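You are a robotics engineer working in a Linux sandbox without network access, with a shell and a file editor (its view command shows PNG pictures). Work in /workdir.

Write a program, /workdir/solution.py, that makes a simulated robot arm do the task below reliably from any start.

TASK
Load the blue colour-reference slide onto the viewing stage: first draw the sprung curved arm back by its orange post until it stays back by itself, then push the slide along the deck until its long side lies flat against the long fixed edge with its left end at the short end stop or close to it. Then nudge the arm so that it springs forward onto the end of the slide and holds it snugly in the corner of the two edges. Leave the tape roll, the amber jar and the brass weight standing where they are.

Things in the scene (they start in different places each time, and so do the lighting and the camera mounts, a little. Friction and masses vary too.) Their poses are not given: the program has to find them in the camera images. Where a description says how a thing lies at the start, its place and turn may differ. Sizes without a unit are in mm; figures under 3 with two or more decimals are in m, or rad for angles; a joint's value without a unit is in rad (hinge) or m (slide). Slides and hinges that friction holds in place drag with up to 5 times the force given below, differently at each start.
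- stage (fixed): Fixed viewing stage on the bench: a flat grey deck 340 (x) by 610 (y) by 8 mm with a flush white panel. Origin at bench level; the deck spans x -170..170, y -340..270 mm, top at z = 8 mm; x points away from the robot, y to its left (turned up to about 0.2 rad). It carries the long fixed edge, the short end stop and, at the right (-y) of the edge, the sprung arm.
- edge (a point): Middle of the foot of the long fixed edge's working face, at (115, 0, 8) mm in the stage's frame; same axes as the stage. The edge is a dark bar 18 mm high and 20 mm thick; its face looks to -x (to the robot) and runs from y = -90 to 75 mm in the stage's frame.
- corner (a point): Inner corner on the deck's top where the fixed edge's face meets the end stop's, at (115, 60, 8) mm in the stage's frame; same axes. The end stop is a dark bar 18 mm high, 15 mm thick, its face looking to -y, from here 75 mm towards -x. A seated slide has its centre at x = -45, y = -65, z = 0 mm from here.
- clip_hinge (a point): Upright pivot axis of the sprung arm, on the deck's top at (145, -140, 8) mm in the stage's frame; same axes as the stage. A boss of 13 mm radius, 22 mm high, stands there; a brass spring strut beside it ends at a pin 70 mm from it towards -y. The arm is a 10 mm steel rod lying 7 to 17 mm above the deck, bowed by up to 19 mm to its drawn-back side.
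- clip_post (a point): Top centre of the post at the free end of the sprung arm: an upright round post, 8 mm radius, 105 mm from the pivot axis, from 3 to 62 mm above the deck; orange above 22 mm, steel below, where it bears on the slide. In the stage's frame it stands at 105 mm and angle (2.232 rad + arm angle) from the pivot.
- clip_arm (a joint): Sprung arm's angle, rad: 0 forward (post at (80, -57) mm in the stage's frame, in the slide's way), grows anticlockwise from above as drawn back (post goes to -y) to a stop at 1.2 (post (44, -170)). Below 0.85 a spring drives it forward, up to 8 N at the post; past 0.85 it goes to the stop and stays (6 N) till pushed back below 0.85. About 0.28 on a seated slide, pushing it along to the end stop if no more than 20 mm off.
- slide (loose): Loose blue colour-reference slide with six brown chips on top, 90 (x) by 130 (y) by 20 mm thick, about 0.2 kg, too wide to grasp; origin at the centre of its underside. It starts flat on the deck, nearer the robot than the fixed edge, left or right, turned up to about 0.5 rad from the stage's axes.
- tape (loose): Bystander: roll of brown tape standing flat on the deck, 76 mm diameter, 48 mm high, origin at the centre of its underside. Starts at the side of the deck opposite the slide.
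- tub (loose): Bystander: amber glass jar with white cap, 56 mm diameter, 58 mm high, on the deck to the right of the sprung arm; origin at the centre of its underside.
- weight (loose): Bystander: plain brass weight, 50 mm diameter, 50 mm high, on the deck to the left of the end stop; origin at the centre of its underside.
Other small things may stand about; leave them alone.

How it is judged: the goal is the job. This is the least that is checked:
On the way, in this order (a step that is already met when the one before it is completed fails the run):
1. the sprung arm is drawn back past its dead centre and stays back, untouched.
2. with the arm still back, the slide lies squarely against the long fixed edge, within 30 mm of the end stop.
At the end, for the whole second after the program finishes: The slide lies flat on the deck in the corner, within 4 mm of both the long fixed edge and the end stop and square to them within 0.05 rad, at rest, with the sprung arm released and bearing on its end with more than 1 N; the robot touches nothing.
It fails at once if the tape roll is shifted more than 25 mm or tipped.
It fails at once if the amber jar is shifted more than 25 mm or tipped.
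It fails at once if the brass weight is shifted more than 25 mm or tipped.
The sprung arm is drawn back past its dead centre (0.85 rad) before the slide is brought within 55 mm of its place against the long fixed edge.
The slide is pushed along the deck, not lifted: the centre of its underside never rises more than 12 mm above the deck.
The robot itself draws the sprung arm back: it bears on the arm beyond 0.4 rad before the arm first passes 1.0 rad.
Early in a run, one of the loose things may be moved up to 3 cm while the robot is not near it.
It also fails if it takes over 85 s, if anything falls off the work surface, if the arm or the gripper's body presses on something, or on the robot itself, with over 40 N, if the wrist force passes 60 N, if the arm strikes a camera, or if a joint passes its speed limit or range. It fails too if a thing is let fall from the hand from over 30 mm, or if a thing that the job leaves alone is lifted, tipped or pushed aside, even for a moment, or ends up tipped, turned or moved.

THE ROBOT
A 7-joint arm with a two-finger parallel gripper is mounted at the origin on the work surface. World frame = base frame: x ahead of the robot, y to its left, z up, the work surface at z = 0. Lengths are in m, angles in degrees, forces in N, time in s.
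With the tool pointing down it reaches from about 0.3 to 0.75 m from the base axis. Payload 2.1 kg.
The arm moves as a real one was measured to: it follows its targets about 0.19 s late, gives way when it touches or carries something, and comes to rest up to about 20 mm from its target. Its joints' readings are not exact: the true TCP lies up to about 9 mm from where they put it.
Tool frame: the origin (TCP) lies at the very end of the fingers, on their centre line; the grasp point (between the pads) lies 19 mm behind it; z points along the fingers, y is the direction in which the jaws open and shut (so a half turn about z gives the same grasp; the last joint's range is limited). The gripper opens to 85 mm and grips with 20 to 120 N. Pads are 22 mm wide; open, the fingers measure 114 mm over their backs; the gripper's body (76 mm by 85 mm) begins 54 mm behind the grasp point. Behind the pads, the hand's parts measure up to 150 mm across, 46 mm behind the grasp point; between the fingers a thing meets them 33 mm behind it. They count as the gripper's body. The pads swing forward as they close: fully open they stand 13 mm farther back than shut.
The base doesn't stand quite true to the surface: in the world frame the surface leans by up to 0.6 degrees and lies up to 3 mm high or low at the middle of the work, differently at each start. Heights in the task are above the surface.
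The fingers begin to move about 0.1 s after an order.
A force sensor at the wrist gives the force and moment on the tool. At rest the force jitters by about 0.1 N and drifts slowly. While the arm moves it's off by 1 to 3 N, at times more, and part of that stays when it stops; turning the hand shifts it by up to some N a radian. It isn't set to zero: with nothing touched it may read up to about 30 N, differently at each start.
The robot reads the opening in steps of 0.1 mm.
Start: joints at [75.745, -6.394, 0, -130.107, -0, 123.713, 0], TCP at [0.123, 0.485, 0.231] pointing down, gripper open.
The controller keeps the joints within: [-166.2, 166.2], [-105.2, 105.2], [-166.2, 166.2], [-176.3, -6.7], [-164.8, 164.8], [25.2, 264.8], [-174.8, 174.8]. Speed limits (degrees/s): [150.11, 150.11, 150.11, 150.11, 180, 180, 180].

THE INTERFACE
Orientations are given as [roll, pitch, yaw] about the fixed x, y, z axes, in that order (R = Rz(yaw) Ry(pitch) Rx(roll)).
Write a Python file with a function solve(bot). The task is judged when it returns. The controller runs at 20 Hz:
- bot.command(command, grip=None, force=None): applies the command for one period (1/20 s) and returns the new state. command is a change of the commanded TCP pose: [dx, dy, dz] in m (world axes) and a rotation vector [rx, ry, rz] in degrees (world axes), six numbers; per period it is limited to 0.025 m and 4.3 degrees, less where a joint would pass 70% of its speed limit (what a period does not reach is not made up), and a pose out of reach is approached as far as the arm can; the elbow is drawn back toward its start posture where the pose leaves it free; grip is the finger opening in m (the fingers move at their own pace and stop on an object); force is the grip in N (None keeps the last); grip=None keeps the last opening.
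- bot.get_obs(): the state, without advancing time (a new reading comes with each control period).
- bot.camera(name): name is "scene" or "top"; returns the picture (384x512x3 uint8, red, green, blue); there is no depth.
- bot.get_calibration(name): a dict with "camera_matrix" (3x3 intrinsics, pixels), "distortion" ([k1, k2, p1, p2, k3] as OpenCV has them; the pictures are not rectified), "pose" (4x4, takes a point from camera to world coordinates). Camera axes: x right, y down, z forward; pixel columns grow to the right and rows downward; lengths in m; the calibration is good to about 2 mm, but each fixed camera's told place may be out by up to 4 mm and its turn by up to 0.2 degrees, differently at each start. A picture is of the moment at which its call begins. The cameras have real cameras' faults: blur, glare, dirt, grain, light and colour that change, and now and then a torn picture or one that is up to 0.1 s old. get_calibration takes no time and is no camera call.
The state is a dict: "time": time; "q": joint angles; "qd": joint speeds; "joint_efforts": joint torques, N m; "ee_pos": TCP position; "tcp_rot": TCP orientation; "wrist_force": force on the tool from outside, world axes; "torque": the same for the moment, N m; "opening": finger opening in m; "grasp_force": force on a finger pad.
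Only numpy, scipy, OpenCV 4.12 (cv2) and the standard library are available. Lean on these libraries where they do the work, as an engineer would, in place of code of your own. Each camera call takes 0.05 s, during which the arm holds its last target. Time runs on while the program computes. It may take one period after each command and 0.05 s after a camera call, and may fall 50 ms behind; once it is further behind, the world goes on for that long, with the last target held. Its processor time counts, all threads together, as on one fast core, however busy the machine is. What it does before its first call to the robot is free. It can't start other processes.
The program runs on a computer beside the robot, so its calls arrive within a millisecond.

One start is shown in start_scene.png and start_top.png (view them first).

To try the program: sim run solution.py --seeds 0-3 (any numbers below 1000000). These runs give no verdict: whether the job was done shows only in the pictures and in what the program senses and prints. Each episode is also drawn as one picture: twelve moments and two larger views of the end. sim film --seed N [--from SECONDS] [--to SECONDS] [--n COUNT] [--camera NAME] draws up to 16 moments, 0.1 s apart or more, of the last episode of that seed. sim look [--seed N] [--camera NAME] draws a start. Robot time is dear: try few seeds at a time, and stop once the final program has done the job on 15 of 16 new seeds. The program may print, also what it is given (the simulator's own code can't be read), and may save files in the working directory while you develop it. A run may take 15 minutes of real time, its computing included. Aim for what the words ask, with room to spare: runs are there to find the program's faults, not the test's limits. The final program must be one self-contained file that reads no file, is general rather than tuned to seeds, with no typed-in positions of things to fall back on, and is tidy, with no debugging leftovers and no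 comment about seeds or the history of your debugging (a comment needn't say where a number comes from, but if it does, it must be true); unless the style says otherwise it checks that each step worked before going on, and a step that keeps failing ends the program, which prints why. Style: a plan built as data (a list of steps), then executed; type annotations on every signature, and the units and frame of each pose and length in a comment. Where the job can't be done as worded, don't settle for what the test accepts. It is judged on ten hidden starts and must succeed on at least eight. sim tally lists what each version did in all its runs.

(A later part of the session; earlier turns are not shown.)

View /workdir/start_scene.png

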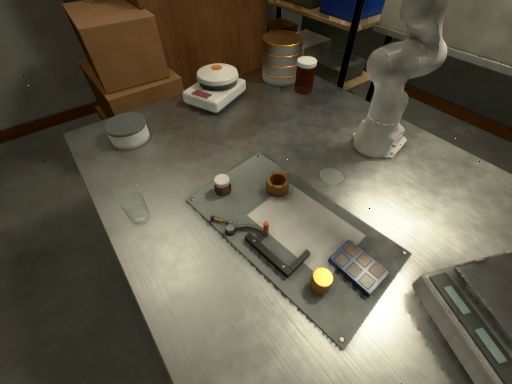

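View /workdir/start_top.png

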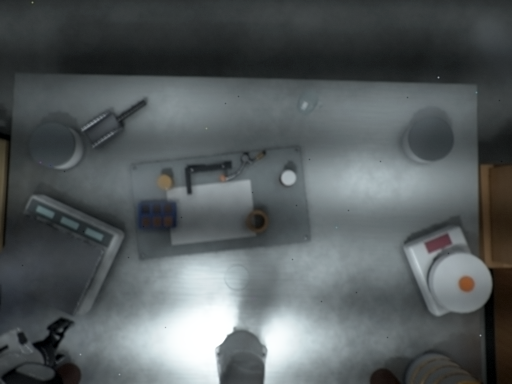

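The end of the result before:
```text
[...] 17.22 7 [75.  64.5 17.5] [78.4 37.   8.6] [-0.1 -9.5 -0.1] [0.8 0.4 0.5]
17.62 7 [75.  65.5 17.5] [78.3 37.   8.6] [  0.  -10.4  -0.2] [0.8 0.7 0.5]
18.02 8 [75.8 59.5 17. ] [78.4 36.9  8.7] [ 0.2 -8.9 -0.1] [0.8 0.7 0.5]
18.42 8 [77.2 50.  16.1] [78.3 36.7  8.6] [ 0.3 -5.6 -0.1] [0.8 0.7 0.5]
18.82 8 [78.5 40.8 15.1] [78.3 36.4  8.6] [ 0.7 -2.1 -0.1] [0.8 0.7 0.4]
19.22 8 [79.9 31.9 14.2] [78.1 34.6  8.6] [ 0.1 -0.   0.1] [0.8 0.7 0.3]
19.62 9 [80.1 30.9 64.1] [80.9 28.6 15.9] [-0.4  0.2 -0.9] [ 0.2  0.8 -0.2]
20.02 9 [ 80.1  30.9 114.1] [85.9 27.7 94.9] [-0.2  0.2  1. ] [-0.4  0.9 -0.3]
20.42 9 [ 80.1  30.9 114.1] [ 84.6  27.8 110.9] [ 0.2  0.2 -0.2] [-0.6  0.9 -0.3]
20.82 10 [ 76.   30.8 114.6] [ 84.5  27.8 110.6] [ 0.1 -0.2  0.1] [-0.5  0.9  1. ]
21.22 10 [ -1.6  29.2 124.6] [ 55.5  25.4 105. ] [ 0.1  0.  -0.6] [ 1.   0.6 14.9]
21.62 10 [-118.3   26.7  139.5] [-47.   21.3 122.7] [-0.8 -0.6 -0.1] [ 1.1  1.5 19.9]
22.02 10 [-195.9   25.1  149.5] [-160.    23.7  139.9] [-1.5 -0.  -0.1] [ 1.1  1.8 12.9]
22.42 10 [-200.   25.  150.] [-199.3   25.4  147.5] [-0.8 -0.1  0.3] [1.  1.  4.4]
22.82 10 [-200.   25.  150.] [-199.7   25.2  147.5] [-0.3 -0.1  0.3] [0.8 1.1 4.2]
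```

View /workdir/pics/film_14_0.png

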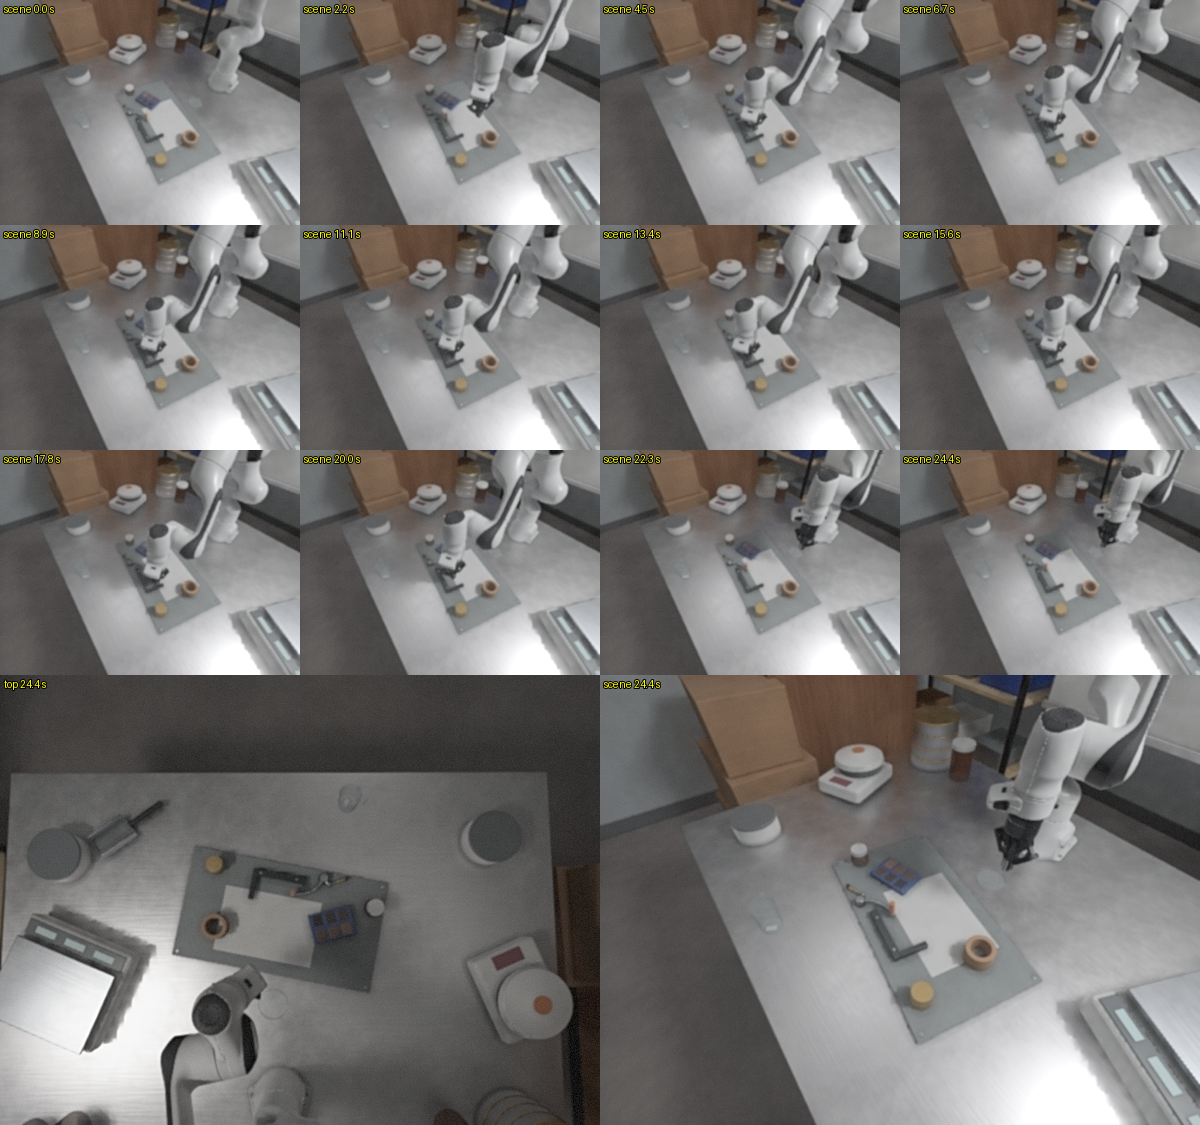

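```bash
cd /workdir; cat > solution.py <<'E'
"""Load the colour-reference slide onto the viewing stage.

The job is the list PLAN at the end of the file; solve() runs it and checks every step.

Lengths are in m, angles in rad, forces in N and times in s. Frames:
  world  the robot's base frame.
  stage  x and y as in the task; z is measured up from the top of the deck.
  slide  origin at the centre of the slide's underside, y along its long side.
  hand   origin at the TCP, y along the jaws' travel; the fingers always point down.
A slide pose is (x, y, yaw) and a hand pose (x, y, z, yaw), in the stage frame unless noted.
"""
import heapq
import itertools
from collections import deque
from typing import Any, Callable, NamedTuple, Optional, Sequence

import cv2
import numpy as np
from scipy import ndimage, optimize, special

Array = np.ndarray


class Bystander(NamedTuple):
    """A round thing to keep away from."""
    radius: float                  # m
    bore: float                    # radius of its hole, m
    height: float                  # m
    colour: tuple[float, ...]      # weights on log red, green, blue that make its top stand out
    x_range: tuple[float, float]   # part of the deck that is searched, m, stage frame
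    y_range: tuple[float, float]


# The stage and the things on it: m and rad, stage frame.
DECK_HEIGHT = 0.008                                      # above the bench
DECK_X, DECK_Y = (-0.170, 0.170), (-0.340, 0.270)
PANEL_X, PANEL_Y = (-0.130, 0.070), (-0.150, 0.150)      # white panel, measured in pictures
CORNER = np.array([0.115, 0.060])
EDGE_AXIS = np.array([[0.125, -0.085], [0.125, 0.070]])  # centre lines of the two bars
STOP_AXIS = np.array([[0.045, 0.0675], [0.115, 0.0675]])
HINGE, STRUT_PIN = np.array([0.145, -0.140]), np.array([0.145, -0.210])
ARM_LENGTH, ARM_BEARING, POST_RADIUS = 0.105, 2.232, 0.008
ARM_SEATED, ARM_BACK = 0.28, 1.2
BYSTANDERS = {
    "tape": Bystander(0.038, 0.024, 0.048, (1.0, 0.0, -1.0), (-0.17, 0.04), DECK_Y),
    "jar": Bystander(0.028, 0.0, 0.058, (0.0, 0.5, 0.5), (-0.04, 0.17), (-0.36, -0.20)),
    "weight": Bystander(0.025, 0.0, 0.050, (0.5, 0.5, -1.0), (0.0, 0.18), (0.09, 0.29)),
}

# The slide: m, slide frame. The chips were measured in pictures.
SLIDE_HALF, SLIDE_HEIGHT = np.array([0.045, 0.065]), 0.020
CHIP_X, CHIP_Y, CHIP_HALF = (-0.022, 0.022), (-0.0395, 0.0, 0.0395), (0.017, 0.015)

# Slide poses (m, m, rad; stage frame): seated, and a lane past the end stop's tip to the edge.
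SEAT = np.append(CORNER - SLIDE_HALF, 0.0)
LANE = SEAT + np.array([[-0.085, -0.011, 0.0], [-0.060, -0.011, 0.0], [0.0, -0.003, 0.0]])

# The hand.
PAD_HALF_WIDTH, TIP_THICKNESS = 0.011, 0.008   # m, along the hand's x and y
TRAVEL_HEIGHT, POST_HEIGHT, PUSH_HEIGHT = 0.095, 0.038, 0.009   # fingertips above the deck, m
PARK_X = 0.30                                  # m, world: here the arm hides little of the deck
TRAVEL_SPEED, LOWER_SPEED, PUSH_SPEED, TOUCH_SPEED = 0.32, 0.11, 0.06, 0.025   # m/s
TURN_SPEED = 1.3                               # rad/s
TOUCH_FORCE, PUSH_FORCE, ARM_FORCE = 5.0, 8.0, 25.0   # N, changes of wrist force that stop a move
PERIOD = 0.05                                  # s
LAST_START = 76.0                              # s, no action is begun later than this


class StepFailed(Exception):
    """An attempt at a step went wrong; the message says how."""


# ------------------------------------------------------------------ geometry
def rot2(angle: float) -> Array:
    """Planar rotation by an angle (rad)."""
    c, s = np.cos(angle), np.sin(angle)
    return np.array([[c, -s], [s, c]])


def wrap(angle: float) -> float:
    """The same angle (rad) within half a turn of zero."""
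    return (angle + np.pi) % (2 * np.pi) - np.pi


def grid(xs: Array, ys: Array, z: float) -> Array:
    """Level grid of points (m, the caller's frame): rows follow x, columns follow y."""
    x, y = np.meshgrid(xs, ys, indexing="ij")
    return np.stack([x, y, np.full_like(x, z)], axis=-1)


def post_place(angle: float | Array) -> Array:
    """Centre of the post (x, y in m, stage frame) at one or more arm angles (rad)."""
    bearing = ARM_BEARING + np.asarray(angle)
    return HINGE + ARM_LENGTH * np.stack([np.cos(bearing), np.sin(bearing)], axis=-1)


class Frame(NamedTuple):
    """An upright frame, given in its parent frame."""
    origin: Array   # x, y, z in m
    yaw: float      # rad

    def matrix(self) -> Array:
        """Rotation from this frame to the parent."""
        return cv2.Rodrigues(np.array([0.0, 0.0, self.yaw]))[0]

    def to_parent(self, points: Array) -> Array:
        """Points (m) from this frame to the parent."""
        return points @ self.matrix().T + self.origin

    def from_parent(self, points: Array) -> Array:
        """Points (m) from the parent to this frame."""
        return (points - self.origin) @ self.matrix()


# ------------------------------------------------------------------ vision
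class View:
    """One camera, its latest picture, and where this camera sees the stage."""

    def __init__(self, bot: Any, name: str, blur: float) -> None:
        self.bot, self.name = bot, name
        self.blur = blur                     # the camera's blur on the deck, m
        self.calibration = bot.get_calibration(name)
        self.image: Optional[Array] = None
        self.stage: Optional[Frame] = None   # in the world frame as this calibration has it

    def capture(self) -> None:
        """Take the median of three pictures, which outvotes a torn one."""
        self.image = np.median([self.bot.camera(self.name) for _ in range(3)], axis=0).astype(np.float32)

    def sample_world(self, points: Array) -> Array:
        """Colours seen at a 2-D array of points (m, world frame)."""
        pose, matrix = self.calibration["pose"], self.calibration["camera_matrix"]
        k1, k2, p1, p2, k3 = self.calibration["distortion"]
        local = (points - pose[:3, 3]) @ pose[:3, :3]
        x, y = local[..., 0] / local[..., 2], local[..., 1] / local[..., 2]
        r2 = x * x + y * y
        radial = 1 + r2 * (k1 + r2 * (k2 + r2 * k3))
        u = matrix[0, 0] * (x * radial + 2 * p1 * x * y + p2 * (r2 + 2 * x * x)) + matrix[0, 2]
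        v = matrix[1, 1] * (y * radial + 2 * p2 * x * y + p1 * (r2 + 2 * y * y)) + matrix[1, 2]
        return cv2.remap(self.image, u.astype(np.float32), v.astype(np.float32),
                         cv2.INTER_LINEAR, borderMode=cv2.BORDER_REPLICATE)

    def tone(self, points: Array, colour: Sequence[float]) -> Array:
        """Weighted sum of log red, green and blue at a 2-D array of points (m, stage frame)."""
        return np.log(self.sample_world(self.stage.to_parent(points)) + 15) @ np.float32(colour)


def panel_outline() -> tuple[Array, Array]:
    """Points along the white panel's border (m, stage frame) and their inward unit normals."""
    points, normals = [], []
    for axis, (limits, span) in enumerate([(PANEL_X, PANEL_Y), (PANEL_Y, PANEL_X)]):
        for limit, inward in zip(limits, (1.0, -1.0)):
            for along in np.arange(span[0] + 0.008, span[1] - 0.007, 0.004):
                points.append([limit, along, 0.0] if axis == 0 else [along, limit, 0.0])
                normals.append(inward * np.eye(3)[axis])
    return np.array(points), np.array(normals)


def search_stage(views: list[View]) -> Frame:
    """Rough stage frame (in the world): the best match of the panel's outline in the arm's reach."""
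    cell, half = 0.004, 50   # m; cells from the template's middle to its border
    xs, ys = np.arange(0.15, 0.95, cell), np.arange(-0.50, 0.50, cell)   # m, world
    slopes = np.zeros((len(xs), len(ys), 2), np.float32)
    for view in views:
        shade = np.log(view.sample_world(grid(xs, ys, DECK_HEIGHT)).mean(axis=-1) + 10)
        slope = np.stack(np.gradient(cv2.GaussianBlur(shade, (0, 0), 1.0)), axis=-1)
        slopes += slope / (np.linalg.norm(slope, axis=-1, keepdims=True) + 0.02)
    points, normals = panel_outline()
    matches = []
    for yaw in np.arange(-0.36, 0.361, 0.03):
        template = np.zeros((2 * half + 1, 2 * half + 1, 2), np.float32)
        cells = np.rint(points[:, :2] @ rot2(yaw).T / cell).astype(int) + half
        template[cells[:, 0], cells[:, 1]] = normals[:, :2] @ rot2(yaw).T
        _, score, _, (col, row) = cv2.minMaxLoc(cv2.matchTemplate(slopes, template, cv2.TM_CCORR))
        matches.append((score, xs[row + half], ys[col + half], yaw))
    _, x, y, yaw = max(matches)
    return Frame(np.array([x, y, DECK_HEIGHT]), yaw)


def fit_stage(view: View, stage: Frame) -> tuple[Frame, float]:
    """Stage frame (in the world) refined in one view, and the share of the outline that agrees."""
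    points, normals = panel_outline()

    def frame(place: Array) -> Frame:
        """The stage at x, y (m) and yaw (rad) in the world."""
        return Frame(np.append(place[:2], DECK_HEIGHT), place[2])

    def misfit(place: Array, seen: Array) -> Array:
        """Distances (m) of the seen border points (m, world) from the outline."""
        return ((frame(place).from_parent(seen) - points) * normals).sum(axis=1)

    for reach in (0.014, 0.007):   # m, searched either side of the outline
        offsets = np.arange(-reach, reach, 0.00025)
        rays = stage.to_parent(points[:, None] + offsets[None, :, None] * normals[:, None])
        shade = view.sample_world(rays).mean(axis=-1)
        slope = ndimage.gaussian_filter(shade, (0.7, 6), order=(0, 1), mode="nearest")
        border = rays[np.arange(len(rays)), slope.argmax(axis=1)]
        fit = optimize.least_squares(misfit, [*stage.origin[:2], stage.yaw], args=(border,),
                                     loss="cauchy", f_scale=0.001)
        stage = frame(fit.x)
    return stage, float(np.mean(np.abs(fit.fun) < 0.0025))


BLUE, ORANGE = (-1.0, 0.0, 1.0), (1.0, -1.0, 0.0)   # weights on log red, green, blue


def slide_pattern(points: Array, blur: float) -> Array:
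    """Share of blue on the slide's top at points (m, slide frame) under a blur (m)."""
    def bands(values: Array, centres: Sequence[float], half: float) -> Array:
        return sum(special.ndtr((half - np.abs(values - centre)) / blur) for centre in centres)

    return 1 - bands(points[..., 0], CHIP_X, CHIP_HALF[0]) * bands(points[..., 1], CHIP_Y, CHIP_HALF[1])


def search_slide(views: list[View]) -> Array:
    """Rough slide pose (m, m, rad; stage frame): the best match of its top over the deck."""
    cell, half = 0.004, 20   # m; cells from the template's middle to its border
    xs, ys = np.arange(-0.24, 0.18, cell), np.arange(-0.38, 0.33, cell)   # m, stage frame
    picture = np.zeros((len(xs), len(ys)), np.float32)
    for view in views:
        blue = view.tone(grid(xs, ys, SLIDE_HEIGHT), BLUE)
        detail = cv2.GaussianBlur(blue, (0, 0), 0.7) - cv2.GaussianBlur(blue, (0, 0), 4)
        picture += detail / (np.sqrt(cv2.GaussianBlur(detail ** 2, (0, 0), 4)) + 0.015)
    steps = np.arange(-half, half + 1) * cell
    matches = []
    for yaw in np.arange(-1.2, 1.21, 0.1):
        local = grid(steps, steps, 0.0)[..., :2] @ rot2(yaw)
        inside = (np.abs(local) < SLIDE_HALF).all(axis=-1)
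        pattern = slide_pattern(local, 0.003)
        template = ((pattern - pattern[inside].mean()) * inside).astype(np.float32)
        scores = cv2.matchTemplate(picture, template / np.linalg.norm(template), cv2.TM_CCORR)
        _, score, _, (col, row) = cv2.minMaxLoc(scores)
        matches.append((score, xs[row + half], ys[col + half], yaw))
    return np.array(max(matches)[1:])


def fit_slide(view: View, guess: Array) -> tuple[Array, float]:
    """Slide pose (m, m, rad; stage frame) refined in one view, and its correlation with the picture."""
    xs, ys = (np.linspace(-half, half, 50) for half in SLIDE_HALF - 0.003)   # m, slide frame
    top = grid(xs, ys, SLIDE_HEIGHT)
    pattern = slide_pattern(top, view.blur).astype(np.float32)

    def mismatch(pose: Array) -> float:
        seen = view.tone(Frame(np.append(pose[:2], 0.0), pose[2]).to_parent(top), BLUE)
        return -float(cv2.matchTemplate(seen, pattern, cv2.TM_CCOEFF_NORMED)[0, 0])

    simplex = guess + np.vstack([np.zeros(3), np.diag([0.003, 0.003, 0.05])])
    fit = optimize.minimize(mismatch, guess, method="Nelder-Mead",
                            options={"initial_simplex": simplex, "xatol": 1e-3, "fatol": 2e-4})
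    return fit.x, -fit.fun


def find_slide(views: list[View]) -> Array:
    """Slide pose (m, m, rad; stage frame) from the views that show it well."""
    guess = search_slide(views)
    poses, scores = map(np.array, zip(*(fit_slide(view, guess) for view in views)))
    if scores.max() < 0.55:
        raise StepFailed("neither camera shows the slide")
    return np.average(poses, axis=0, weights=np.maximum(scores - 0.5, 0.0))


def find_arm(views: list[View]) -> float:
    """Arm angle (rad) at which the post's place is most orange against its surroundings."""
    angles = np.arange(-0.15, ARM_BACK + 0.15, 0.01)
    heights = np.linspace(0.026, 0.060, 8)   # m above the deck
    axes = np.array([[[*place, z] for z in heights] for place in post_place(angles)])   # m, stage frame
    scores = np.zeros(len(angles))
    for view in views:
        sight = post_place(ARM_BACK / 2) - view.stage.from_parent(view.calibration["pose"][:3, 3])[:2]
        aside = 0.016 * np.array([-sight[1], sight[0], 0.0]) / np.linalg.norm(sight)   # m, stage frame
        left, middle, right = (view.tone(axes + side * aside, ORANGE).mean(axis=1) for side in (-1, 0, 1))
        scores += ndimage.gaussian_filter1d(middle - np.maximum(left, right), 4)
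    if scores.max() < 0.12:
        raise StepFailed("neither camera shows the orange post")
    return float(np.clip(angles[scores.argmax()], 0.0, ARM_BACK))


def find_bystander(views: list[View], thing: Bystander) -> tuple[Array, float]:
    """Centre of a bystander (x, y in m, stage frame) and its top's mean correlation with the views."""
    cell = 0.002   # m
    half = round((thing.radius + 0.010) / cell)
    xs, ys = (np.arange(low - half * cell, high + half * cell, cell)
              for low, high in (thing.x_range, thing.y_range))
    distance = cell * np.hypot(*np.mgrid[-half:half + 1, -half:half + 1])
    template = np.float32((distance >= thing.bore) & (distance <= thing.radius))
    scores = np.mean([cv2.matchTemplate(view.tone(grid(xs, ys, thing.height), thing.colour),
                                        cv2.GaussianBlur(template, (0, 0), view.blur / cell),
                                        cv2.TM_CCOEFF_NORMED) for view in views], axis=0)
    _, score, _, (col, row) = cv2.minMaxLoc(scores)
    return np.array([xs[row + half], ys[col + half]]), score


# ------------------------------------------------------------------ planning the pushes
class Face(NamedTuple):
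    """A side of the slide, pushed with both fingers spread so that the slide turns with the hand."""
    heading: float   # direction of the push, rad, slide frame
    depth: float     # from the face to the slide's centre, m
    opening: float   # of the jaws, m


NEAR, FAR = Face(0.0, SLIDE_HALF[0], 0.072), Face(np.pi, SLIDE_HALF[0], 0.060)
RIGHT, LEFT = Face(np.pi / 2, SLIDE_HALF[1], 0.055), Face(-np.pi / 2, SLIDE_HALF[1], 0.055)
FACES = [NEAR, FAR, RIGHT, LEFT] + [face._replace(opening=0.030) for face in (FAR, RIGHT, LEFT)]


class Push(NamedTuple):
    """One stroke of the hand."""
    face: Face
    poses: Array          # slide poses to pass through (m, m, rad; stage frame), the present one first
    to_contact: bool      # whether it goes on until the slide meets a bar


class Obstacles(NamedTuple):
    """What is in the way, as rows of discs (x, y, radius in m, stage frame), margins included."""
    low: Array    # in the way of the slide and the fingertips
    tall: Array   # in the way of the knuckles too


def discs(ends: Sequence[Array], radius: float) -> Array:
    """Discs (x, y, radius in m) along the line between two points (m, stage frame)."""
    count = int(np.linalg.norm(ends[1] - ends[0]) / radius) + 2
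    return np.column_stack([np.linspace(ends[0], ends[1], count), np.full(count, radius)])


def arm_discs(angle: float) -> Array:
    """The bowed rod and, last, the post as discs (m, stage frame) at an arm angle (rad)."""
    share = np.linspace(0.0, 1.0, 9)
    local = np.column_stack([ARM_LENGTH * share, 0.019 * np.sin(np.pi * share)])   # m, along and across
    return np.column_stack([HINGE + local @ rot2(ARM_BEARING + angle).T, np.full(9, POST_RADIUS)])


def list_obstacles(arm: float, bystanders: dict[str, Array]) -> Obstacles:
    """Obstacles for an arm angle (rad) and the bystanders' centres (m, stage frame)."""
    rod = arm_discs(arm)
    low = np.vstack([discs(EDGE_AXIS, 0.010), discs(STOP_AXIS, 0.008), discs([HINGE, STRUT_PIN], 0.015), rod])
    things = [[*place, BYSTANDERS[name].radius + 0.006] for name, place in bystanders.items()]
    return Obstacles(low, np.vstack([rod[-1], *things]))


def gaps(poses: Array, half: Sequence[float], circles: Array) -> Array:
    """Gap (m) of each disc (columns) from a rectangle of half sizes (m) at each planar pose (rows)."""
    dx, dy = (circles[None, :, k] - poses[:, None, k] for k in (0, 1))
    c, s = np.cos(poses[:, 2:]), np.sin(poses[:, 2:])
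    u, v = np.abs(c * dx + s * dy) - half[0], np.abs(c * dy - s * dx) - half[1]
    return np.hypot(np.maximum(u, 0), np.maximum(v, 0)) + np.minimum(np.maximum(u, v), 0) - circles[:, 2]


def sweep_gaps(poses: Array) -> Array:
    """Gap (m) between the slide at each pose (stage frame) and the post's whole path."""
    path = np.array([arm_discs(angle)[-1] for angle in np.linspace(0.0, ARM_BACK, 25)])
    return gaps(poses, SLIDE_HALF, path).min(axis=1)


def twist(start: Array, goals: Array) -> Array:
    """Steady motions (m, m, rad; slide frame) that take the slide from a pose to each of the goals."""
    turn = goals[:, 2] - start[2]
    chord = (goals[:, 0] - start[0]) + 1j * (goals[:, 1] - start[1])
    travel = chord * np.exp(-1j * (start[2] + turn / 2)) / np.sinc(turn / (2 * np.pi))
    return np.column_stack([travel.real, travel.imag, turn])


def slide_path(poses: Array) -> Array:
    """Closely spaced slide poses (stage frame) on the arcs that join the given ones."""
    path = [poses[0]]
    for start, goal in zip(poses, poses[1:]):
        motion = twist(start, goal[None])[0]
        for share in np.linspace(0, 1, int(np.hypot(*motion[:2]) / 0.012) + 2)[1:]:
            turn = share * motion[2]
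            chord = rot2(start[2] + turn / 2) @ motion[:2] * share * np.sinc(turn / (2 * np.pi))
            path.append(start + [*chord, turn])
    return np.array(path)


def pusher_poses(face: Face, poses: Array, standoff: float = 0.0) -> Array:
    """Hand x, y, yaw (m, m, rad; stage frame) with the pads a standoff (m) from the slide's face."""
    heading = poses[:, 2] + face.heading
    reach = face.depth + PAD_HALF_WIDTH + standoff
    return np.column_stack([poses[:, 0] - reach * np.cos(heading), poses[:, 1] - reach * np.sin(heading), heading])


def strain(face: Face, start: Array, goals: Array) -> Array:
    """How near each push comes to slipping or to rocking off one finger; below 1 is safe."""
    motion = twist(start, goals)
    ahead, aside = (motion[:, :2] @ rot2(face.heading)).T
    forward = np.maximum(ahead, 1e-6)
    gyration = 0.058   # m, the mean lever of the slide's friction on the deck
    lever = (gyration ** 2 * motion[:, 2] + face.depth * aside) / forward   # m, from the face's middle
    worst = np.maximum(np.abs(aside) / forward / 0.33, np.abs(lever) / (face.opening / 2))
    return np.where(ahead > 0, worst, np.inf)


STANDOFF = 0.010   # m, between the pads and the slide as the hand comes down


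def clearance(face: Face, poses: Array, obstacles: Obstacles) -> float:
    """Least gap (m) that the slide and the hand keep during a push through poses (stage frame)."""
    path = slide_path(poses)
    slide = gaps(path, SLIDE_HALF, np.vstack(obstacles))
    slide += np.maximum(0.006 - slide[0], 0.0)   # what the slide already lies next to, it may move along
    hand = np.vstack([pusher_poses(face, path[:1], STANDOFF), pusher_poses(face, path)])
    tips = gaps(hand, (0.014, face.opening / 2 + 0.015), obstacles.low)
    knuckles = gaps(hand, (0.019, face.opening / 2 + 0.034), obstacles.tall)
    return min(slide.min(), tips.min(), knuckles.min())


def seating_push(start: Array, obstacles: Obstacles, max_strain: float) -> Optional[Push]:
    """The push from a slide pose (stage frame) down the lane to the fixed edge, if there is one."""
    for first in range(len(LANE)):
        poses = np.vstack([start, LANE[first:]])
        if strain(NEAR, start, poses[1:2])[0] < max_strain and clearance(NEAR, poses[:-1], obstacles) > 0.004:
            if len(poses) > 2 or start[0] > LANE[1, 0] - 0.010:
                return Push(NEAR, poses, True)
    return None


def first_push(start: Array, obstacles: Obstacles, is_goal: Callable[[Array], Array]) -> Push:
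    """First push of the cheapest safe route from a slide pose (stage frame) to a goal pose.

    This is A* over a lattice of slide poses; a push is checked for collisions only when it comes up.
    Costs are in pushes, with surcharges for length, strain and tight gaps.
    """
    lattice = np.array(list(itertools.product(np.arange(-0.105, -0.029, 0.015),           # m, stage x
                                              LANE[0, 1] + 0.022 * np.arange(-11, 10),    # m, stage y
                                              0.2 * np.arange(-3, 4))))                   # rad
    goals = is_goal(lattice)
    queue: list[tuple] = []
    reached: set[int] = set()
    order = itertools.count()

    def expand(pose: Array, spent: float, opener: Optional[Push]) -> None:
        for face in FACES:
            strains = strain(face, pose, lattice)
            lengths = np.linalg.norm(lattice[:, :2] - pose[:2], axis=1)
            costs = spent + 1 + 1.5 * lengths + 0.4 * strains ** 2 + 0.6 * np.abs(lattice[:, 2])
            for node in np.flatnonzero((strains < 1) & (lengths > 0.008)):
                rank = costs[node] + (not goals[node])
                heapq.heappush(queue, (rank, next(order), False, costs[node], node, pose, face, opener))

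    expand(start, 0.0, None)
    for _ in range(6000):
        if not queue:
            break
        rank, _, checked, cost, node, pose, face, opener = heapq.heappop(queue)
        if node in reached:
            continue
        poses = np.array([pose, lattice[node]])
        if not checked:
            gap = clearance(face, poses, obstacles)
            extra = 50 * max(0.014 - gap, 0.0)
            if gap > 0.004:
                heapq.heappush(queue, (rank + extra, next(order), True, cost + extra, node, pose, face, opener))
            continue
        opener = opener or Push(face, poses, False)
        if goals[node]:
            return opener
        reached.add(node)
        expand(lattice[node], cost, opener)
    raise StepFailed("no push keeps clear of the other things")


def plan_clearing(slide: Array, obstacles: Obstacles) -> Push:
    """Next push to take the slide (pose in the stage frame) out of the post's path."""
    def is_clear(poses: Array) -> Array:
        return sweep_gaps(poses) > 0.025

    return first_push(slide, obstacles, is_clear)


def plan_loading(slide: Array, obstacles: Obstacles) -> Push:
    """Next push to bring the slide (pose in the stage frame) to the corner."""
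    def leads_to_edge(poses: Array) -> Array:
        return np.array([abs(pose[1] - LANE[0, 1]) < 0.03 and pose[0] > -0.095
                         and seating_push(pose, obstacles, 0.65) is not None for pose in poses])

    if slide[0] > SEAT[0] - 0.004 and abs(slide[2]) < 0.05:
        return Push(RIGHT._replace(opening=0.030), np.array([slide, SEAT]), True)
    if slide[0] > LANE[1, 0] and abs(slide[1] - LANE[1, 1]) < 0.025:
        return seating_push(slide, obstacles, 1.0) or Push(NEAR, np.array([slide, [SEAT[0], slide[1], 0.0]]), True)
    return seating_push(slide, obstacles, 1.0) or first_push(slide, obstacles, leads_to_edge)


# ------------------------------------------------------------------ moving the hand
class Hand:
    """Moves the hand in the stage frame, trimming out the arm's sag and friction by feedback."""

    def __init__(self, bot: Any) -> None:
        self.bot = bot
        self.state = bot.get_obs()
        self.stage = Frame(np.zeros(3), 0.0)   # in the world frame as the joints' readings have it
        self.opening = 0.0                     # m
        self.sent = self.reading()             # the controller's target: hand pose, world frame
        self.wanted = deque([self.sent] * 5, maxlen=5)   # world poses; the oldest is due now, given the lag
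        self.trim = np.zeros(4)                # m, m, m, rad; world frame

    def reading(self) -> Array:
        """Measured hand pose (m, rad; world frame)."""
        return np.append(self.state["ee_pos"], np.radians(self.state["tcp_rot"][2]))

    def in_stage(self, pose: Array) -> Array:
        """A hand pose (m, rad) from the world frame to the stage frame."""
        return np.append(self.stage.from_parent(pose[:3]), pose[3] - self.stage.yaw)

    def aim(self) -> Array:
        """The hand pose last asked for (m, rad; stage frame)."""
        return self.in_stage(self.wanted[-1])

    def step(self, pose: Array) -> None:
        """Ask for a hand pose (m, rad; stage frame) for one period."""
        error = self.wanted[0] - self.reading()
        error[3] = wrap(error[3])
        bound = np.array([0.007, 0.007, 0.007, 0.05])   # m, m, m, rad
        error = np.clip(error, -bound, bound)
        self.trim = np.clip(self.trim + 0.12 * error, -5 * bound, 5 * bound)
        self.wanted.append(np.append(self.stage.to_parent(pose[:3]), pose[3] + self.stage.yaw))
        change = self.wanted[-1] + self.trim + 0.6 * error - self.sent
        change[:3] *= min(1.0, 0.024 / (np.linalg.norm(change[:3]) + 1e-9))   # the controller's limits
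        change[3] = np.clip(change[3], -0.074, 0.074)
        self.sent = self.sent + change
        self.state = self.bot.command([*change[:3], 0.0, 0.0, np.degrees(change[3])], grip=self.opening, force=20)

    def follow(self, poses: Array, speed: float, limit: float = ARM_FORCE) -> bool:
        """Pass through hand poses (stage frame) at a speed (m/s); False if a force (N) stopped it."""
        poses = np.vstack([self.aim(), poses])
        legs = np.diff(poses, axis=0)
        spans = np.maximum(np.linalg.norm(legs[:, :3], axis=1) / speed, np.abs(legs[:, 3]) / TURN_SPEED)
        times = np.append(0.0, np.cumsum(spans + 1e-6))
        ramp = 3 + int(speed / 0.06)   # periods spent speeding up
        pace = np.convolve(np.ones(int(times[-1] / PERIOD) + 1), np.ones(ramp))
        rest = np.array(self.state["wrist_force"])
        for time in times[-1] * np.cumsum(pace) / pace.sum():
            self.step(np.array([np.interp(time, times, column) for column in poses.T]))
            if np.linalg.norm(self.state["wrist_force"] - rest) > limit:
                self.wanted.extend([self.reading()] * self.wanted.maxlen)
                return False
        return True

    def shift(self, offset: Sequence[float], speed: float, limit: float = ARM_FORCE) -> bool:
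        """Move by an offset (m, stage frame) at a speed (m/s); False if a force (N) stopped it."""
        return self.follow(self.aim() + [*offset, 0.0], speed, limit)

    def settle(self, tolerance: float) -> None:
        """Wait up to a second for the hand to be within a tolerance (m) and the jaws to be set."""
        for period in range(20):
            self.step(self.aim())
            there = np.linalg.norm((self.wanted[-1] - self.reading())[:3]) < tolerance
            if period >= 2 and there and abs(self.state["opening"] - self.opening) < 0.004:
                break

    def touch(self, offset: Sequence[float]) -> Array:
        """Creep by up to an offset (m, stage frame); the TCP at the contact (m, stage frame)."""
        if self.shift(offset, TOUCH_SPEED, TOUCH_FORCE):
            raise StepFailed("the fingers felt nothing where the stage should be")
        return self.aim()[:3]

    def rise(self) -> None:
        """Go straight up until the fingers are above everything on the deck."""
        if self.aim()[2] < TRAVEL_HEIGHT - 0.001:
            self.shift([0.0, 0.0, TRAVEL_HEIGHT - self.aim()[2]], TRAVEL_SPEED / 2, np.inf)
            self.settle(0.020)

    def easy_yaws(self, yaws: Array) -> Array:
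        """A run of yaws (rad, stage frame) moved by half turns to suit the wrist and save turning."""
        options = [yaws + turns * np.pi for turns in range(-2, 3)]
        return min(options, key=lambda run: abs(run[0] - self.aim()[3]) + 0.3 * abs(run[-1])
                   + 100 * max(np.abs(run + self.stage.yaw).max() - 2.2, 0.0))

    def come_down(self, pose: Array, opening: float) -> None:
        """Travel over to a hand pose (stage frame) and descend onto it with the jaws at an opening (m)."""
        self.rise()
        self.opening = opening
        if not self.follow(np.array([*pose[:2], TRAVEL_HEIGHT, pose[3]]), TRAVEL_SPEED):
            raise StepFailed("the hand met something on its way")
        self.settle(0.004)
        if not self.follow(pose, LOWER_SPEED, PUSH_FORCE):
            raise StepFailed("the fingers came down on something")
        self.settle(0.003)

    def park(self) -> None:
        """Withdraw towards the robot's base, out of both cameras' way."""
        self.rise()
        _, y, _, yaw = self.wanted[-1]   # m, rad; world frame
        self.follow(self.in_stage(np.array([PARK_X, np.clip(y, -0.1, 0.1), TRAVEL_HEIGHT + 0.04, yaw])), TRAVEL_SPEED)
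        self.settle(0.020)


def tip_setback(opening: float) -> float:
    """How far (m) the fingertips stand behind the TCP at an opening (m); they swing on links."""
    link, inset = 0.057, 0.006   # m
    return float(np.sqrt(link ** 2 - inset ** 2) - np.sqrt(link ** 2 - (opening / 2 - inset) ** 2))


# ------------------------------------------------------------------ the job
class Job:
    """What is known about the scene, the actions that change it and the checks on them."""

    def __init__(self, bot: Any) -> None:
        self.views = [View(bot, "scene", 0.002), View(bot, "top", 0.004)]
        self.hand = Hand(bot)
        self.slide: Optional[Array] = None       # slide pose, stage frame
        self.arm: Optional[float] = None         # rad
        self.bystanders: dict[str, Array] = {}   # centres, m, stage frame
        self.felt = False

    def read_pictures(self) -> None:
        """Find the slide, the arm and the bystanders in the latest pictures."""
        for name, thing in BYSTANDERS.items():
            place, score = find_bystander(self.views, thing)
            if score > 0.4:
                self.bystanders[name] = place
            elif name not in self.bystanders:
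                raise StepFailed(f"neither camera shows the {name}")
        self.arm = find_arm(self.views)
        self.slide = find_slide(self.views)

    def look(self) -> None:
        """Get out of the way and bring what is known up to date."""
        self.hand.park()
        for tries_left in (2, 1, 0):
            for view in self.views:
                view.capture()
            try:
                return self.read_pictures()
            except StepFailed:
                if not tries_left:
                    raise

    def survey(self) -> None:
        """Find the stage in each camera, then the things on it."""
        for view in self.views:
            view.capture()
        rough = search_stage(self.views)
        frames, shares = zip(*(fit_stage(view, rough) for view in self.views))
        if min(shares) < 0.35:
            raise StepFailed("the white panel's outline is not clear in both cameras")
        for view, frame in zip(self.views, frames):
            view.stage = frame
        self.hand.stage = Frame(*(np.mean(values, axis=0) for values in zip(*frames)))
        self.read_pictures()

    def feel_corner(self) -> None:
        """Touch the deck, the fixed edge and the end stop to tie the joints' readings to the stage."""
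        hand = self.hand
        start = np.array([*(CORNER - [0.030, 0.036]), 0.020, np.pi / 2])   # hand pose, stage frame
        hand.come_down(start, 0.0)
        z = hand.touch([0.0, 0.0, -0.045])[2]
        start[2] = z + PUSH_HEIGHT
        hand.follow(start, LOWER_SPEED)
        hand.settle(0.003)
        x = hand.touch([0.050, 0.0, 0.0])[0] + TIP_THICKNESS
        hand.shift([-0.022, 0.0, 0.0], LOWER_SPEED)
        hand.settle(0.004)
        y = hand.touch([0.0, 0.055, 0.0])[1] + PAD_HALF_WIDTH
        hand.shift([0.0, -0.012, 0.0], LOWER_SPEED)
        offset = np.array([x - CORNER[0], y - CORNER[1], z])   # m, stage frame
        if np.abs(offset).max() > 0.021:
            raise StepFailed("the corner was felt too far from where it was seen")
        hand.stage = Frame(hand.stage.to_parent(offset), hand.stage.yaw)
        self.felt = True

    def push(self, push: Push) -> None:
        """Come down beside the slide, carry out one push and back off."""
        hand, face = self.hand, push.face
        path = slide_path(push.poses)
        track = np.vstack([pusher_poses(face, path[:1], STANDOFF), pusher_poses(face, path)])
        ahead = np.append(rot2(track[-1, 2])[:, 0], 0.0)   # unit vector, stage frame
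        height = PUSH_HEIGHT - tip_setback(face.opening)   # of the TCP above the deck, m
        poses = np.column_stack([track[:, :2], np.full(len(track), height), hand.easy_yaws(track[:, 2])])
        hand.come_down(poses[0] + [0.0, 0.0, 0.003, 0.0], face.opening)
        if all(low + 0.01 < value < high - 0.01 for value, (low, high) in zip(poses[0], (DECK_X, DECK_Y))):
            poses[:, 2] = hand.touch([0.0, 0.0, -0.032])[2] + PUSH_HEIGHT
            if poses[0, 2] > height + 0.012:
                raise StepFailed("the fingers came down on something")
            hand.follow(poses[0], LOWER_SPEED)
            hand.settle(0.004)
        if push.to_contact:
            far = np.linalg.norm(poses[:, :2] - poses[-1, :2], axis=1) > 0.005
            if hand.follow(poses[far], PUSH_SPEED, PUSH_FORCE):
                hand.follow(np.array([poses[-1], poses[-1] + [*(0.025 * ahead), 0.0]]), TOUCH_SPEED, PUSH_FORCE)
        elif hand.follow(poses, PUSH_SPEED, PUSH_FORCE):
            hand.settle(0.002)
        hand.shift(-0.012 * ahead, LOWER_SPEED)
        hand.settle(0.007)

    def clear_sweep(self) -> None:
        """Push the slide away from the path that the post will take."""
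        self.push(plan_clearing(self.slide, list_obstacles(self.arm, self.bystanders)))

    def load_slide(self) -> None:
        """Make the next push towards the corner."""
        if not self.arm_is_back():
            self.draw_arm()
        else:
            self.push(plan_loading(self.slide, list_obstacles(self.arm, self.bystanders)))

    def press_slide(self) -> None:
        """Press the held slide against the fixed edge, bearing a little towards the end stop."""
        self.push(Push(NEAR, np.array([self.slide, SEAT]), True))

    def post_arc(self, start: float, end: float) -> Array:
        """Hand poses (stage frame) on the post's path between two arm angles (rad), jaws along it."""
        angles = np.linspace(start, end, 20)
        return np.column_stack([post_place(angles), np.full(len(angles), POST_HEIGHT),
                                self.hand.easy_yaws(ARM_BEARING + angles)])

    def draw_arm(self) -> None:
        """Cage the post loosely between the pads, lead it to its stop and let go."""
        hand, arc = self.hand, self.post_arc(self.arm, ARM_BACK - 0.03)
        hand.come_down(arc[0], 0.048)
        hand.opening = 2 * POST_RADIUS + 0.004
        hand.settle(0.003)
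        hand.follow(arc, PUSH_SPEED)
        hand.settle(0.003)
        hand.opening = 0.036
        hand.settle(0.003)

    def release_arm(self) -> None:
        """Nudge the post from behind, with shut fingers, until the spring takes it forward."""
        behind = (POST_RADIUS + TIP_THICKNESS) / ARM_LENGTH   # rad, from the post's centre to the TCP
        arc = self.post_arc(self.arm + behind + 0.12, 0.62 + behind)
        self.hand.come_down(arc[0], 0.0)
        self.hand.follow(arc, PUSH_SPEED)
        self.hand.settle(0.004)

    def scene_is_known(self) -> bool:
        return self.slide is not None

    def corner_is_felt(self) -> bool:
        return self.felt

    def sweep_is_clear(self) -> bool:
        return bool(sweep_gaps(self.slide[None])[0] > 0.004)

    def arm_is_back(self) -> bool:
        return self.arm > ARM_BACK - 0.15

    def slide_is_at_edge(self) -> bool:
        return bool((np.abs(self.slide - SEAT) < [0.004, 0.012, 0.04]).all())   # m, m, rad

    def arm_is_forward(self) -> bool:
        return self.arm < ARM_SEATED + 0.2

    def slide_is_held(self) -> bool:
        seated = (np.abs(self.slide - SEAT) < [0.003, 0.003, 0.035]).all()   # m, m, rad
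        return bool(seated and abs(self.arm - ARM_SEATED) < 0.15)


class Step(NamedTuple):
    """An action that is repeated until its check holds; it is left out if the check holds already."""
    name: str
    action: Callable[[Job], None]
    check: Callable[[Job], bool]
    attempts: int
    look_after: bool = True


PLAN = [
    Step("find the stage and the things on it", Job.survey, Job.scene_is_known, 4, look_after=False),
    Step("feel for the corner", Job.feel_corner, Job.corner_is_felt, 2),
    Step("free the post's path", Job.clear_sweep, Job.sweep_is_clear, 3),
    Step("draw the arm back", Job.draw_arm, Job.arm_is_back, 3),
    Step("push the slide to the fixed edge", Job.load_slide, Job.slide_is_at_edge, 6),
    Step("release the arm", Job.release_arm, Job.arm_is_forward, 3),
    Step("have the slide snug in the corner", Job.press_slide, Job.slide_is_held, 2),
]


def run_step(job: Job, step: Step) -> None:
    """Carry out one step; raises StepFailed if it keeps failing."""
    reason = ""
    for attempt in itertools.count():
        if step.check(job):
            return
        if attempt == step.attempts:
            raise StepFailed(f"{reason} (after {attempt} attempts)")
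        if job.hand.state["time"] > LAST_START:
            raise StepFailed("no time is left for another attempt")
        try:
            step.action(job)
            reason = "the cameras do not show it done"
        except StepFailed as failure:
            reason = str(failure)
            print(f"An attempt to {step.name} failed: {reason}.")
        if step.look_after:
            job.look()


def solve(bot: Any) -> None:
    """Run the plan, stopping at the first step that cannot be done."""
    job = Job(bot)
    for step in PLAN:
        try:
            run_step(job, step)
        except StepFailed as failure:
            print(f"Stopped: could not {step.name}: {failure}.")
            return
    x, y, yaw = job.slide - SEAT   # m, m, rad; stage frame
    print(f"Done: the slide is seen ({1000 * x:.1f}, {1000 * y:.1f}) mm and {yaw:.3f} rad from its seat, "
          f"the arm at {job.arm:.2f} rad.")
E
cat > t4.py <<'E'
from solution import *
import pickle,time
np.set_printoptions(suppress=True,precision=3,linewidth=200)
class B:
    def __init__(s,d):s.d=d;s.i=0
    def get_calibration(s,n):return s.d['cal'][n]
    def get_obs(s):return s.d['obs']
    def camera(s,n):s.i+=1;return s.d['img'][n][s.i%5]
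for s in range(12):
    j=Job(B(pickle.load(open(f'data/s{s}.pkl','rb'))));t=time.process_time();j.survey()
    print(s,j.slide,[round(fit_slide(v,j.slide)[1],2) for v in j.views],round(j.arm,2),*[f'{n} {p} {q:.2f}' for n in BYSTANDERS for p,q in [find_bystander(j.views,BYSTANDERS[n])]],round(time.process_time()-t,2))
E
cat > t5.py <<'E'
from solution import *
import time,collections
np.set_printoptions(suppress=True,precision=3,linewidth=200)
r=np.random.default_rng(0);U=r.uniform;C=collections.Counter();tm=0;n=0
while n<300:
    side=r.choice([-1,1])
    s=np.array([U(-.115,.015),U(.02,.19) if side>0 else U(-.25,-.03),U(-.7,.7)])
    b={'tape':np.array([U(-.1,-.05),-side*U(.135,.19)]),'jar':np.array([U(.04,.085),U(-.315,-.265)]),'weight':np.array([U(.06,.14),U(.14,.22)])}
    if gaps(s[None],SLIDE_HALF,np.vstack(list_obstacles(0,b))).min()<.008:continue
    n+=1;s0=s.copy();seq=''
    try:
        for k in range(8):
            t=time.process_time()
            if 'L' not in seq and sweep_gaps(s[None])[0]<.004:p=plan_clearing(s,list_obstacles(0,b));seq+='C'
            else:p=plan_loading(s,list_obstacles(1.2,b));seq+='L'
            tm=max(tm,time.process_time()-t);seq+=str(FACES.index(p.face))
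            s=p.poses[-1]+r.normal(size=3)*[.002,.002,.02]
            if p.to_contact:break
    except StepFailed:seq+='X'
    C[seq]+=1
    if 'X' in seq or len(seq)>6:print(seq,s0,b['jar'],b['weight'])
print(C,tm)
E
python3 t4.py; python3 t5.py
```

```text
0 [ 0.012 -0.191  0.443] [np.float64(0.91), np.float64(0.73)] 0.0 tape [-0.056  0.152] 0.61 jar [ 0.084 -0.304] 0.74 weight [0.124 0.188] 0.88 0.27
1 [-0.048  0.067 -0.003] [np.float64(0.92), np.float64(0.71)] 0.0 tape [-0.066 -0.168] 0.60 jar [ 0.06  -0.282] 0.84 weight [0.072 0.176] 0.91 0.27
2 [-0.048 -0.061 -0.157] [np.float64(0.94), np.float64(0.69)] 0.0 tape [-0.062  0.14 ] 0.54 jar [ 0.064 -0.286] 0.82 weight [0.128 0.198] 0.89 0.31
3 [-0.053  0.085 -0.261] [np.float64(0.94), np.float64(0.72)] 0.01 tape [-0.064 -0.166] 0.57 jar [ 0.066 -0.288] 0.82 weight [0.08  0.196] 0.92 0.3
4 [-0.061  0.065 -0.301] [np.float64(0.91), np.float64(0.69)] 0.0 tape [-0.054 -0.15 ] 0.58 jar [ 0.066 -0.288] 0.84 weight [0.13  0.226] 0.88 0.29
5 [-0.081 -0.156 -0.73 ] [np.float64(0.89), np.float64(0.72)] 0.0 tape [-0.08  0.13] 0.61 jar [ 0.064 -0.28 ] 0.75 weight [0.09  0.184] 0.92 0.28
6 [-0.08  -0.147 -0.275] [np.float64(0.87), np.float64(0.72)] 0.0 tape [-0.05   0.142] 0.75 jar [ 0.044 -0.284] 0.80 weight [0.066 0.16 ] 0.91 0.26
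7 [-0.073  0.15   0.116] [np.float64(0.93), np.float64(0.73)] 0.0 tape [-0.062 -0.154] 0.60 jar [ 0.058 -0.292] 0.81 weight [0.13  0.212] 0.88 0.26
8 [-0.086  0.111 -0.088] [np.float64(0.84), np.float64(0.73)] 0.0 tape [-0.078 -0.15 ] 0.65 jar [ 0.052 -0.302] 0.62 weight [0.08  0.196] 0.78 0.3
9 [-0.081 -0.086  0.306] [np.float64(0.9), np.float64(0.72)] 0.0 tape [-0.06  0.15] 0.56 jar [ 0.044 -0.282] 0.80 weight [0.084 0.202] 0.87 0.31
10 [-0.078  0.108  0.384] [np.float64(0.93), np.float64(0.72)] 0.0 tape [-0.068 -0.14 ] 0.58 jar [ 0.072 -0.284] 0.85 weight [0.072 0.208] 0.89 0.3
11 [-0.07   0.064 -0.335] [np.float64(0.86), np.float64(0.7)] 0.0 tape [-0.054 -0.148] 0.61 jar [ 0.076 -0.3  ] 0.74 weight [0.108 0.188] 0.89 0.3
X [ 0.014 -0.041 -0.056] [ 0.064 -0.276] [0.093 0.199]
C2X [-0.015 -0.035  0.126] [ 0.07  -0.305] [0.106 0.188]
X [-0.023  0.154  0.419] [ 0.05  -0.297] [0.093 0.183]
C2X [ 0.002 -0.039  0.145] [ 0.069 -0.303] [0.135 0.175]
X [-0.034 -0.207  0.263] [ 0.057 -0.299] [0.106 0.192]
C2X [ 0.012 -0.078 -0.027] [ 0.042 -0.286] [0.094 0.193]
X [ 0.013 -0.233 -0.664] [ 0.076 -0.307] [0.087 0.141]
X [-0.031 -0.161  0.591] [ 0.072 -0.288] [0.097 0.218]
X [-0.003  0.142  0.35 ] [ 0.071 -0.267] [0.113 0.159]
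X [-0.018  0.141  0.36 ] [ 0.063 -0.313] [0.068 0.162]
X [-0.027  0.181  0.431] [ 0.055 -0.297] [0.061 0.196]
X [-0.028 -0.239 -0.448] [ 0.054 -0.284] [0.131 0.178]
C2X [-0.023 -0.072  0.632] [ 0.075 -0.276] [0.067 0.167]
C2X [-0.006 -0.107  0.047] [ 0.083 -0.313] [0.137 0.148]
C2X [-0.016 -0.076 -0.003] [ 0.071 -0.278] [0.069 0.149]
X [-0.007 -0.215  0.022] [ 0.08  -0.297] [0.102 0.167]
C5X [ 0.01  -0.121 -0.118] [ 0.061 -0.268] [0.112 0.157]
C2L4L0L0 [-0.002 -0.069  0.605] [ 0.076 -0.301] [0.112 0.168]
Counter({'L3L0': 117, 'L2L0': 74, 'L5L0': 13, 'L0': 12, 'X': 10, 'C1L2L0': 8, 'L0L3L0': 7, 'C2X': 6, 'L3L5L0': 6, 'C2L0': 5, 'L6L0': 5, 'L2L3L0': 4, 'L1L3L0': 4, 'L1L0': 3, 'C3L2L0': 3, 'L4L3L0': 3, 'C3L5L0': 3, 'L0L5L0': 3, 'C2L4L0': 2, 'C4L2L0': 2, 'L0L6L0': 2, 'C6L2L0': 1, 'L6L3L0': 1, 'L3L0L0': 1, 'L1L2L0': 1, 'L2L6L0': 1, 'C5X': 1, 'C5L1L0': 1, 'C2L4L0L0': 1}) 0.4975195649999993
```

```bash
cd /workdir; cat > ed.py <<'E'
def edit(pairs,f='solution.py'):
    s=open(f).read()
    for a,b in pairs:
        assert s.count(a)==1,(s.count(a),a)
        s=s.replace(a,b)
    open(f,'w').write(s)
E
python3 - <<'E'
from ed import edit
edit([('''    opening: float   # of the jaws, m
''','''    opening: float   # of the jaws, m
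    offset: float = 0.0   # of the hand from the face's middle, m, to the left of the push
'''),
('''FACES = [NEAR, FAR, RIGHT, LEFT] + [face._replace(opening=0.030) for face in (FAR, RIGHT, LEFT)]
''','''CRAMPED = [face._replace(opening=0.030, offset=offset)   # less sure; for where the hand has little room
           for face in (FAR, RIGHT, LEFT) for offset in (0.0, -0.020, 0.020)]
FACES = [NEAR, FAR, RIGHT, LEFT, *CRAMPED]
'''),
('''    reach = face.depth + PAD_HALF_WIDTH + standoff
    return np.column_stack([poses[:, 0] - reach * np.cos(heading), poses[:, 1] - reach * np.sin(heading), heading])
''','''    reach = (1j * face.offset - face.depth - PAD_HALF_WIDTH - standoff) * np.exp(1j * heading)
    return np.column_stack([poses[:, 0] + reach.real, poses[:, 1] + reach.imag, heading])
'''),
('''    lever = (gyration ** 2 * motion[:, 2] + face.depth * aside) / forward   # m, from the face's middle
''','''    lever = (gyration ** 2 * motion[:, 2] + face.depth * aside) / forward + face.offset   # m, from the TCP
'''),
('''def clearance(face''','''def hand_gap(face: Face, path: Array, obstacles: Obstacles) -> float:
    """Least gap (m) that the hand keeps, coming down and then behind slide poses (stage frame)."""
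    hand = np.vstack([pusher_poses(face, path[:1], STANDOFF), pusher_poses(face, path)])
    tips = gaps(hand, (0.014, face.opening / 2 + 0.015), obstacles.low)
    knuckles = gaps(hand, (0.019, face.opening / 2 + 0.033), obstacles.tall)
    return min(tips.min(), knuckles.min())


def clearance(face'''),
('''    hand = np.vstack([pusher_poses(face, path[:1], STANDOFF), pusher_poses(face, path)])
    tips = gaps(hand, (0.014, face.opening / 2 + 0.015), obstacles.low)
    knuckles = gaps(hand, (0.019, face.opening / 2 + 0.034), obstacles.tall)
    return min(slide.min(), tips.min(), knuckles.min())
''','''    return min(slide.min(), hand_gap(face, path, obstacles))
'''),
('''as the hand comes down
''','''as the hand comes down
LEAST_GAP = 0.004   # m, that a push must keep from every obstacle
'''),
('obstacles) > 0.004:','obstacles) > LEAST_GAP:'),('if gap > 0.004:','if gap > LEAST_GAP:'),
('''        for face in FACES:
''','''        for face in FACES:
            if hand_gap(face, pose[None], obstacles) < LEAST_GAP:
                continue
'''),
('''np.abs(lattice[:, 2])
''','''np.abs(lattice[:, 2])
            costs += 0.3 * (face in CRAMPED) + 10 * abs(face.offset)
'''),
('np.arange(-0.105, -0.029, 0.015),  ','np.arange(-0.105, -0.014, 0.015),  '),
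('''        return bool(sweep_gaps(self.slide[None])[0] > 0.004)
''','''        """Whether the post can be drawn back without striking the slide or boxing it in."""
        if sweep_gaps(self.slide[None])[0] < LEAST_GAP:
            return False
        try:
            plan_loading(self.slide, list_obstacles(ARM_BACK, self.bystanders))
        except StepFailed:
            return False
        return True
'''),
('return sweep_gaps(poses) > 0.025','return (sweep_gaps(poses) > 0.025) & (poses[:, 0] < min(slide[0] - 0.010, -0.055))'),
])
edit([("if 'L' not in seq and sweep_gaps(s[None])[0]<.004","if 'L' not in seq and not Job.sweep_is_clear(type('J',(),dict(slide=s,bystanders=b)))"),("seq+=str(FACES.index(p.face))","seq+='%x'%FACES.index(p.face)"),("print(seq,s0,","print(seq,s0,s,")],'t5.py')
E
python3 t5.py
```

```text
X [ 0.014 -0.041 -0.056] [ 0.014 -0.041 -0.056] [ 0.064 -0.276] [0.093 0.199]
C2L1L0L0 [-0.001 -0.105  0.15 ] [ 0.067 -0.011 -0.014] [ 0.055 -0.298] [0.137 0.153]
Counter({'L3L0': 111, 'L2L0': 87, 'L0': 17, 'C1L2L0': 13, 'L9L0': 12, 'C2L1L0': 10, 'C3L2L0': 7, 'L1L0': 7, 'L7L0': 6, 'LbL0': 5, 'C2L0': 3, 'L0L3L0': 3, 'C5L2L0': 2, 'L1L3L0': 2, 'LaL0': 2, 'L0L0': 2, 'X': 1, 'L2L3L0': 1, 'L0L2L0': 1, 'C2L1L0L0': 1, 'C4L2L0': 1, 'C1L7L0': 1, 'C2L2L0': 1, 'L3L2L0': 1, 'LcL0': 1, 'L1L2L0': 1, 'C7L1L0': 1}) 0.5849663239999998
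```

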